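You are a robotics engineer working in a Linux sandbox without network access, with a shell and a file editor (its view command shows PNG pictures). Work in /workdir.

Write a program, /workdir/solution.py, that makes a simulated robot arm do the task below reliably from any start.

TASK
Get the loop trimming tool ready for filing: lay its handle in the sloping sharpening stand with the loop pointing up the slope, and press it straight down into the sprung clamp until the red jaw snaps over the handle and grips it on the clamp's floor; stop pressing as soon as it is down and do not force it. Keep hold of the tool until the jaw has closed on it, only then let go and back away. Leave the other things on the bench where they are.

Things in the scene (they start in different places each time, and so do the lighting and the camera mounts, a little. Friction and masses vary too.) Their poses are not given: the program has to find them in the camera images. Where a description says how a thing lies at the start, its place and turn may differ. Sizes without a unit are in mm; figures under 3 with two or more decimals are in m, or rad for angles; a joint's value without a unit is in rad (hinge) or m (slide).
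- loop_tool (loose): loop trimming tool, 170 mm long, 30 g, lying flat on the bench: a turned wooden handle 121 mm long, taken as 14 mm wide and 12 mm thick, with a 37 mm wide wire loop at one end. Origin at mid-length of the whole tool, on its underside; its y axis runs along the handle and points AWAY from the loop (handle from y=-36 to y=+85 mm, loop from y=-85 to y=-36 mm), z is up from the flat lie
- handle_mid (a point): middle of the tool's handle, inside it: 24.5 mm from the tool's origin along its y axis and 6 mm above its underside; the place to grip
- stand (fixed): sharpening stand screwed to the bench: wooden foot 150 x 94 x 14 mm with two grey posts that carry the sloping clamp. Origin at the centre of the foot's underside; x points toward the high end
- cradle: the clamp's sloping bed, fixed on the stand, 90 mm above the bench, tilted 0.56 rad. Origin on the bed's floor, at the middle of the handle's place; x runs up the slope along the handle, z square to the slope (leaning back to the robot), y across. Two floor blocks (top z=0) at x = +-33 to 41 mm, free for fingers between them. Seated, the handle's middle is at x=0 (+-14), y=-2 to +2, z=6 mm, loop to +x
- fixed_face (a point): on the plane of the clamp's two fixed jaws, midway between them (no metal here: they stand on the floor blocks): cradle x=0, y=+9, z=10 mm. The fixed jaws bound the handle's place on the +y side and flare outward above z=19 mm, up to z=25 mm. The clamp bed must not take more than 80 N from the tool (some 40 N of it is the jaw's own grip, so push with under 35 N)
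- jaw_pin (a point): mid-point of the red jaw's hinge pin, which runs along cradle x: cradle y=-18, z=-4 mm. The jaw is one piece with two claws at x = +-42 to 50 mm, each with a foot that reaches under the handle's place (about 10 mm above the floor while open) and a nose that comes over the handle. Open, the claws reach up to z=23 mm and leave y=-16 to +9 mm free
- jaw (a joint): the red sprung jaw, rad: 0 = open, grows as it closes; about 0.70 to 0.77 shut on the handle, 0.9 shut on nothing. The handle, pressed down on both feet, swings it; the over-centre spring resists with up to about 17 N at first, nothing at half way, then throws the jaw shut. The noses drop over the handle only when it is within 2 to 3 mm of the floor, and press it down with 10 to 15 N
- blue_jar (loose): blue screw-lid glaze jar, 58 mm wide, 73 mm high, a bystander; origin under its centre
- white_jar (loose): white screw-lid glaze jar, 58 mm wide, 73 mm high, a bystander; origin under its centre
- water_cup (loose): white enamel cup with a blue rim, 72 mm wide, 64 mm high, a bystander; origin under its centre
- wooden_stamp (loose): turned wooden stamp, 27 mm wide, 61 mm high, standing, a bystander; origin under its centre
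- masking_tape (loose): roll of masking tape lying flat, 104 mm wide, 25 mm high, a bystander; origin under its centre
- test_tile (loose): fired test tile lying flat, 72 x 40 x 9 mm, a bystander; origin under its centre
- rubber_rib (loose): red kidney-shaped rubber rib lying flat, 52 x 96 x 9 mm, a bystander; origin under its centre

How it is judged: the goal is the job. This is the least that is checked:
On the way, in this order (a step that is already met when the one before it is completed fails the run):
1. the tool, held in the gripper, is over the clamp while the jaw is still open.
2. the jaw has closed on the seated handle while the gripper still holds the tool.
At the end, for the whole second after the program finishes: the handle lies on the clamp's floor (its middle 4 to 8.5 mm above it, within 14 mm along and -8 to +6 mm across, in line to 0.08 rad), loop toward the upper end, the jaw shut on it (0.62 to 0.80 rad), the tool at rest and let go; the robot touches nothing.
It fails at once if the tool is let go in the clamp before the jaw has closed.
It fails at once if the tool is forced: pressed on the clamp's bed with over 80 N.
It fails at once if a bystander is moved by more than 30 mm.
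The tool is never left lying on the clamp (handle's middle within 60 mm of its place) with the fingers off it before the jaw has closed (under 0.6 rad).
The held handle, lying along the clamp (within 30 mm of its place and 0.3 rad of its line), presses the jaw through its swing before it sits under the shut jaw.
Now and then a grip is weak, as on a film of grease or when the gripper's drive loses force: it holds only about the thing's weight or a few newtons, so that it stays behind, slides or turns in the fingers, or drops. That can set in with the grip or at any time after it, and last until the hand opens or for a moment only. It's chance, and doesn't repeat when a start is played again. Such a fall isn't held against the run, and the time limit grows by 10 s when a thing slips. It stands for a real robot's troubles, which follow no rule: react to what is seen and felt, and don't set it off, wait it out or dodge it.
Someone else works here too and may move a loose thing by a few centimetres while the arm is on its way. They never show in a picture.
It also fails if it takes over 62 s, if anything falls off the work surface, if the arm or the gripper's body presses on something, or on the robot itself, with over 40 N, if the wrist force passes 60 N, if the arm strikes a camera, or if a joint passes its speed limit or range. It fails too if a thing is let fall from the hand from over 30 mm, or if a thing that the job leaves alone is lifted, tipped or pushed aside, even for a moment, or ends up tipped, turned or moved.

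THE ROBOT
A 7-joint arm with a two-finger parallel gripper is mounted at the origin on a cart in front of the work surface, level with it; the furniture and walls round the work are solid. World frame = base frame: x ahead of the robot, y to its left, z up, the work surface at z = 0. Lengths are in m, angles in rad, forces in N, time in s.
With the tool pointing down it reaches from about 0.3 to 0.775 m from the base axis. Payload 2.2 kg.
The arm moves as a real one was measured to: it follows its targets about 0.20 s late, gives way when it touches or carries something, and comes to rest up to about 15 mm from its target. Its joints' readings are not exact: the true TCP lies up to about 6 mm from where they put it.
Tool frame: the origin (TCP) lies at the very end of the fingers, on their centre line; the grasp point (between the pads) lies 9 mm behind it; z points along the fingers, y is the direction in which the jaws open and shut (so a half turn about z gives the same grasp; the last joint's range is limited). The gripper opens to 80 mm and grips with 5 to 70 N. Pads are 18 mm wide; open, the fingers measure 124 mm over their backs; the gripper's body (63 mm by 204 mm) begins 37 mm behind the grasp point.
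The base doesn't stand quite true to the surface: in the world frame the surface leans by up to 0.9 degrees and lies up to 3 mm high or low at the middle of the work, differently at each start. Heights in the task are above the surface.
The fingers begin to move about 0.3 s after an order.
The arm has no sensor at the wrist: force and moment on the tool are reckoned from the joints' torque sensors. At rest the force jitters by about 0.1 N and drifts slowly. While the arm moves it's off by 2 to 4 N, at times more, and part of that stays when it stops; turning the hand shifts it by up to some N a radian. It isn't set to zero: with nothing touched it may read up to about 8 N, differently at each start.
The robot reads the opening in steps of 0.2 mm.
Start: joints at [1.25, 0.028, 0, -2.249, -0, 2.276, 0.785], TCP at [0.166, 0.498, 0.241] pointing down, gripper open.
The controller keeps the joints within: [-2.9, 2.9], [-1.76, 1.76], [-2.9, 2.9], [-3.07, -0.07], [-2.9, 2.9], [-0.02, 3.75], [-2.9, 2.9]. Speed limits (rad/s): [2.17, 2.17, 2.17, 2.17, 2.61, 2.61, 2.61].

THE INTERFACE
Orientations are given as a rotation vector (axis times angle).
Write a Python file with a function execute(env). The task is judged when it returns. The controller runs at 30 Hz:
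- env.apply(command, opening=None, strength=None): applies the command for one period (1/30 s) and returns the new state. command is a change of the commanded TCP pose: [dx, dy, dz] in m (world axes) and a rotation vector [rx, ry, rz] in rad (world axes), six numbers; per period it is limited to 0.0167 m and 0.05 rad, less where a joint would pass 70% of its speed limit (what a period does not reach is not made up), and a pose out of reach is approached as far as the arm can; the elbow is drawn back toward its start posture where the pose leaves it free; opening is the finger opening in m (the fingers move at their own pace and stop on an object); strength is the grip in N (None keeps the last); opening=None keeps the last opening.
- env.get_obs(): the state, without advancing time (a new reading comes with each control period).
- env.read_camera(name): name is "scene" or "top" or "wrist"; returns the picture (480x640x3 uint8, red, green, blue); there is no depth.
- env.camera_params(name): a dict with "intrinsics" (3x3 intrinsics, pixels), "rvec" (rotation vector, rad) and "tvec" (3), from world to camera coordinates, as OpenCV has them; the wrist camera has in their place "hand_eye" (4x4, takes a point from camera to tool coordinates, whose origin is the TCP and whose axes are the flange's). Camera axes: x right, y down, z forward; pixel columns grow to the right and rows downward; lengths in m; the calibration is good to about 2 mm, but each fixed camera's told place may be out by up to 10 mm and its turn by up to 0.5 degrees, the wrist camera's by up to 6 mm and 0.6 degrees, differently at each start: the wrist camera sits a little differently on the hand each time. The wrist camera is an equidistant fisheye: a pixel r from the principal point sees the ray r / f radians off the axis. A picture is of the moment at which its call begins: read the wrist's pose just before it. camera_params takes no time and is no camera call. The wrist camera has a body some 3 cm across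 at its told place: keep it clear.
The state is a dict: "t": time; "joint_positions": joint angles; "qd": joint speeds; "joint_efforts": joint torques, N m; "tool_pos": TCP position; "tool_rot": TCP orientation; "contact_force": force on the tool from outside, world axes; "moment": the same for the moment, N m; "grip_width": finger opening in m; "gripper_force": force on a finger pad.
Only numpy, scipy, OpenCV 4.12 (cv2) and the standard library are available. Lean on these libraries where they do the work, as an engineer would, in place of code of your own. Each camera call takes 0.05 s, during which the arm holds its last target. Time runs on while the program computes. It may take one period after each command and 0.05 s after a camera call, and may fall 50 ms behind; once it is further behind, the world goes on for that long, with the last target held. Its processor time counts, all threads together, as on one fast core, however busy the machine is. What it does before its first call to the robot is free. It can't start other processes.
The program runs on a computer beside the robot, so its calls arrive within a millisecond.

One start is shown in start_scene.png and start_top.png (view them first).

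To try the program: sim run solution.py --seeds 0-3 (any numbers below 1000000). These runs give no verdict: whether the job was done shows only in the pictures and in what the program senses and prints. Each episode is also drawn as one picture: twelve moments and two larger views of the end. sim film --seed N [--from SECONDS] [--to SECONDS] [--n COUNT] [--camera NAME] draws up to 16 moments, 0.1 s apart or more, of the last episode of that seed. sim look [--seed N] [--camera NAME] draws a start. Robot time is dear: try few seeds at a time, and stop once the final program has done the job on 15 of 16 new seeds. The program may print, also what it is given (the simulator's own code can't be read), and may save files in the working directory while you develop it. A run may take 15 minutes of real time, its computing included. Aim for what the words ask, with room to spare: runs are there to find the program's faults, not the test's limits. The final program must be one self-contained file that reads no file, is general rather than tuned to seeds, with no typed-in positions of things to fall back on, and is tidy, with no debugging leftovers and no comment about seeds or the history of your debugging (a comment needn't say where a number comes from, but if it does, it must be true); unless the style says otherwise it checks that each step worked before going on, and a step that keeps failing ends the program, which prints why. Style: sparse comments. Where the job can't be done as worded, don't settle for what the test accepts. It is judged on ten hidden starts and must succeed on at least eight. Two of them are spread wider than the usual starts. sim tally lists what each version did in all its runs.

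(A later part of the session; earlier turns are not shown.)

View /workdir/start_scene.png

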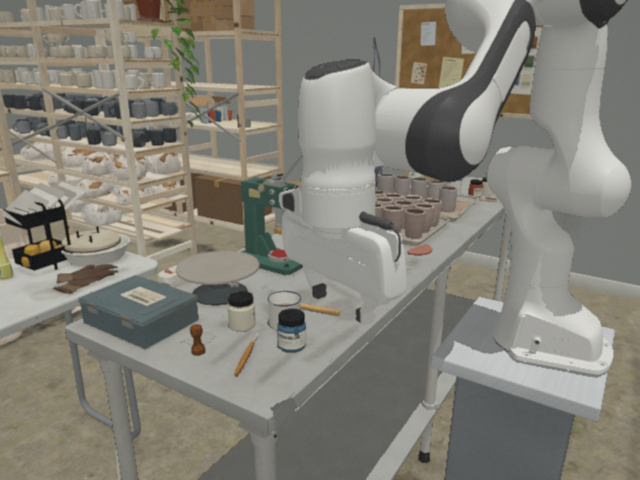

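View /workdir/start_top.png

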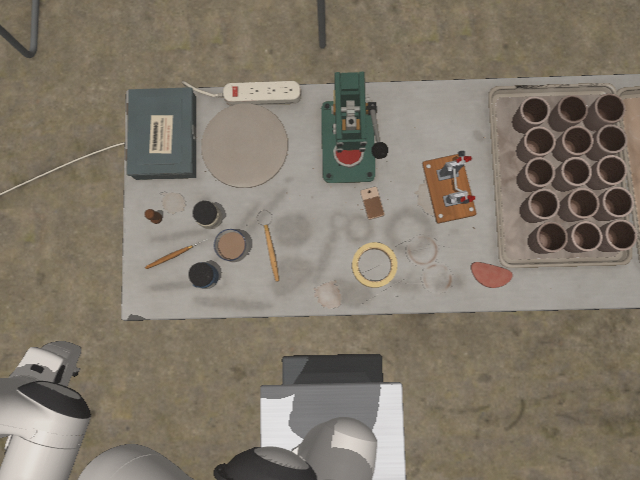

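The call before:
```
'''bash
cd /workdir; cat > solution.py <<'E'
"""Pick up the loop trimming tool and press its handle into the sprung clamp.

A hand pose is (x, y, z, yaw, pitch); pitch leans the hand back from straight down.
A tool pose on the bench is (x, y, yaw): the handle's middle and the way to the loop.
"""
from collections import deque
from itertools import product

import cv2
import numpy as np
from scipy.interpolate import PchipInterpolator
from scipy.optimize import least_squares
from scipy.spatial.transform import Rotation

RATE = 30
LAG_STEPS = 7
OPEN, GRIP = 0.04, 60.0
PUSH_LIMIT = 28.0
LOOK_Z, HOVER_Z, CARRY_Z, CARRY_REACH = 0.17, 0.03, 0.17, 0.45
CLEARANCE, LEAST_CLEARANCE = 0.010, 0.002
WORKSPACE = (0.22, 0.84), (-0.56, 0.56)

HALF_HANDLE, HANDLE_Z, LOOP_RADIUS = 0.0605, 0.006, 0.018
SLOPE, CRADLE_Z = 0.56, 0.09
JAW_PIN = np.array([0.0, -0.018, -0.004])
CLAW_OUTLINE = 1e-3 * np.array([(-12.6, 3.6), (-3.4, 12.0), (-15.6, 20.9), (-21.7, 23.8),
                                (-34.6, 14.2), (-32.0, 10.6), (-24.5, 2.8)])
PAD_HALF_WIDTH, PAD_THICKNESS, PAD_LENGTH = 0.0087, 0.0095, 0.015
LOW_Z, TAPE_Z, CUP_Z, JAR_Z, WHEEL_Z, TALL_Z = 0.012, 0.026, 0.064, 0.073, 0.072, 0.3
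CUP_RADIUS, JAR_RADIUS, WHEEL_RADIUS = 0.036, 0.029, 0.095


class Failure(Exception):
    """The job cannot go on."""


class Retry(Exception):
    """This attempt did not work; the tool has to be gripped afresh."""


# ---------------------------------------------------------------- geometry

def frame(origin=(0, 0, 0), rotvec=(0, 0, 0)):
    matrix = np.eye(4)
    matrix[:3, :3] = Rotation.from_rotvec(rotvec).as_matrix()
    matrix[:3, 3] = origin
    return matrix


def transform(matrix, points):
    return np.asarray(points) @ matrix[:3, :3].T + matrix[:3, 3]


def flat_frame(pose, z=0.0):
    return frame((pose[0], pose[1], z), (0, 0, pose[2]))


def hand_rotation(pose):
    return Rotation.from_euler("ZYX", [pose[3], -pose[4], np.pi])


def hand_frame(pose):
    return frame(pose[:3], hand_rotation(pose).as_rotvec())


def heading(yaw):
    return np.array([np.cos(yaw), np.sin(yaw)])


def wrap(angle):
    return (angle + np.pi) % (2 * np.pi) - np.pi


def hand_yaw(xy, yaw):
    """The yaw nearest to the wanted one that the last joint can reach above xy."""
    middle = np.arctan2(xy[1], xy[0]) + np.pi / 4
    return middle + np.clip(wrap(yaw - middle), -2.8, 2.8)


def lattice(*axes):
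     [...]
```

View /workdir/m.png

View /workdir/m2.png

```text
0 [ 0.615 -0.301  0.   ] [0.476 0.084 0.009] [ 0.238  0.017  0.012 -0.002] 11 [0.044 0.   ] None 0.22 0.0
1 [ 0.583 -0.266  0.227] [ 0.559  0.118 -0.001] [ 0.185  0.021  0.011 -0.024] 14 [0.005 0.   ] None 0.18 0.0
2 [ 0.562 -0.269 -0.091] [0.47  0.16  0.221] [0.201 0.029 0.027 0.012] 15 [0. 0.] (np.float64(0.019181400537490845), array([0.431, 0.177, 0.006, 1.792, 0.4  ]), array([ 0.022, -0.097])) 0.19 0.03
3 [ 0.562 -0.272  0.026] [ 0.535  0.117 -0.296] [ 0.203  0.012  0.006 -0.025] 18 [ 0.012 -0.008] None 0.19 0.0
4 [ 0.617 -0.191 -0.223] [ 0.439  0.061 -0.428] [ 0.218  0.021  0.008 -0.006] 15 [0.03 0.  ] None 0.17 0.0
5 [ 0.589 -0.249  0.221] [0.477 0.129 0.44 ] [0.2   0.043 0.013 0.004] 15 [0.016 0.008] None 0.17 0.0
6 [ 0.508 -0.207  0.253] [0.489 0.074 0.103] [ 0.215  0.031  0.007 -0.01 ] 14 [0.028 0.   ] None 0.16 0.0
7 [ 0.576 -0.189 -0.142] [0.495 0.19  0.165] [ 0.208  0.015  0.001 -0.017] 17 [0.022 0.   ] None 0.17 0.0
8 [ 0.557 -0.217  0.207] [ 0.438  0.082 -0.088] [ 0.219  0.024  0.016 -0.017] 15 [0.022 0.   ] None 0.18 0.0
9 [ 0.492 -0.204  0.   ] [ 0.545  0.142 -0.142] [0.187 0.015 0.014 0.01 ] 15 [0.005 0.008] None 0.18 0.0
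10 [ 0.539 -0.229 -0.055] [0.481 0.064 0.02 ] [0.177 0.018 0.016 0.007] 14 [0.02 0.  ] None 0.18 0.0
11 [ 0.452 -0.239  0.   ] [ 0.466  0.103 -0.343] [0.154 0.032 0.025 0.024] 14 [0.038 0.   ] None 0.18 0.0
12 [ 0.528 -0.174 -0.223] [ 0.505  0.136 -0.151] [ 0.214  0.01   0.006 -0.011] 14 [0. 0.] (np.float64(0.020375199615955353), array([0.494, 0.163, 0.006, 1.42 , 0.4  ]), array([-0.009, -0.058])) 0.17 0.02
13 [ 0.639 -0.216  0.159] [0.55  0.089 0.279] [ 0.177  0.01   0.006 -0.007] 13 [ 0.009 -0.008] None 0.16 0.0
14 [ 0.589 -0.245 -0.172] [0.469 0.103 0.211] [ 0.216  0.016  0.015 -0.009] 14 [0.029 0.   ] None 0.17 0.0
15 [ 0.545 -0.171 -0.264] [ 0.46   0.002 -0.132] [ 0.209  0.015  0.005 -0.023] 13 [0.01  0.008] (np.float64(0.010000000707805157), array([ 0.457, -0.017,  0.004,  1.439, -0.15 ]), array([0.012, 0.093])) 0.17 0.02
16 [ 0.586 -0.25   0.124] [0.465 0.161 0.433] [0.196 0.065 0.019 0.015] 15 [0.004 0.   ] (np.float64(0.015058467399717515), array([0.454, 0.184, 0.004, 2.004, 0.15 ]), array([ 0.033, -0.072])) 0.18 0.02
17 [ 0.617 -0.282  0.   ] [0.454 0.099 0.17 ] [0.187 0.025 0.023 0.009] 13 [0.05 0.  ] None 0.19 0.0
18 [ 0.573 -0.268 -0.165] [ 0.42   0.14  -0.329] [ 0.188  0.023  0.012 -0.034] 13 [0.004 0.   ] (np.float64(0.019076280164659867), array([0.428, 0.164, 0.004, 1.241, 0.15 ]), array([-0.013, -0.037])) 0.18 0.03
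19 [ 0.545 -0.267  0.08 ] [0.503 0.136 0.271] [ 0.227  0.016  0.005 -0.007] 14 [ 0.01  -0.008] None 0.17 0.0
Traceback (most recent call last):
  File "/workdir/dev/t1.py", line 9, in <module>
    st=find_stand(v);H=find_handles(v,Sheet(frame((0,0,.006)),*WORKSPACE,.002));R=find_rounds(v,*WORKSPACE,True);tool=H[0][1]
  File "/workdir/solution.py", line 253, in find_stand
    raise Failure("the stand is not in the top camera's picture")
solution.Failure: the stand is not in the top camera's picture
```

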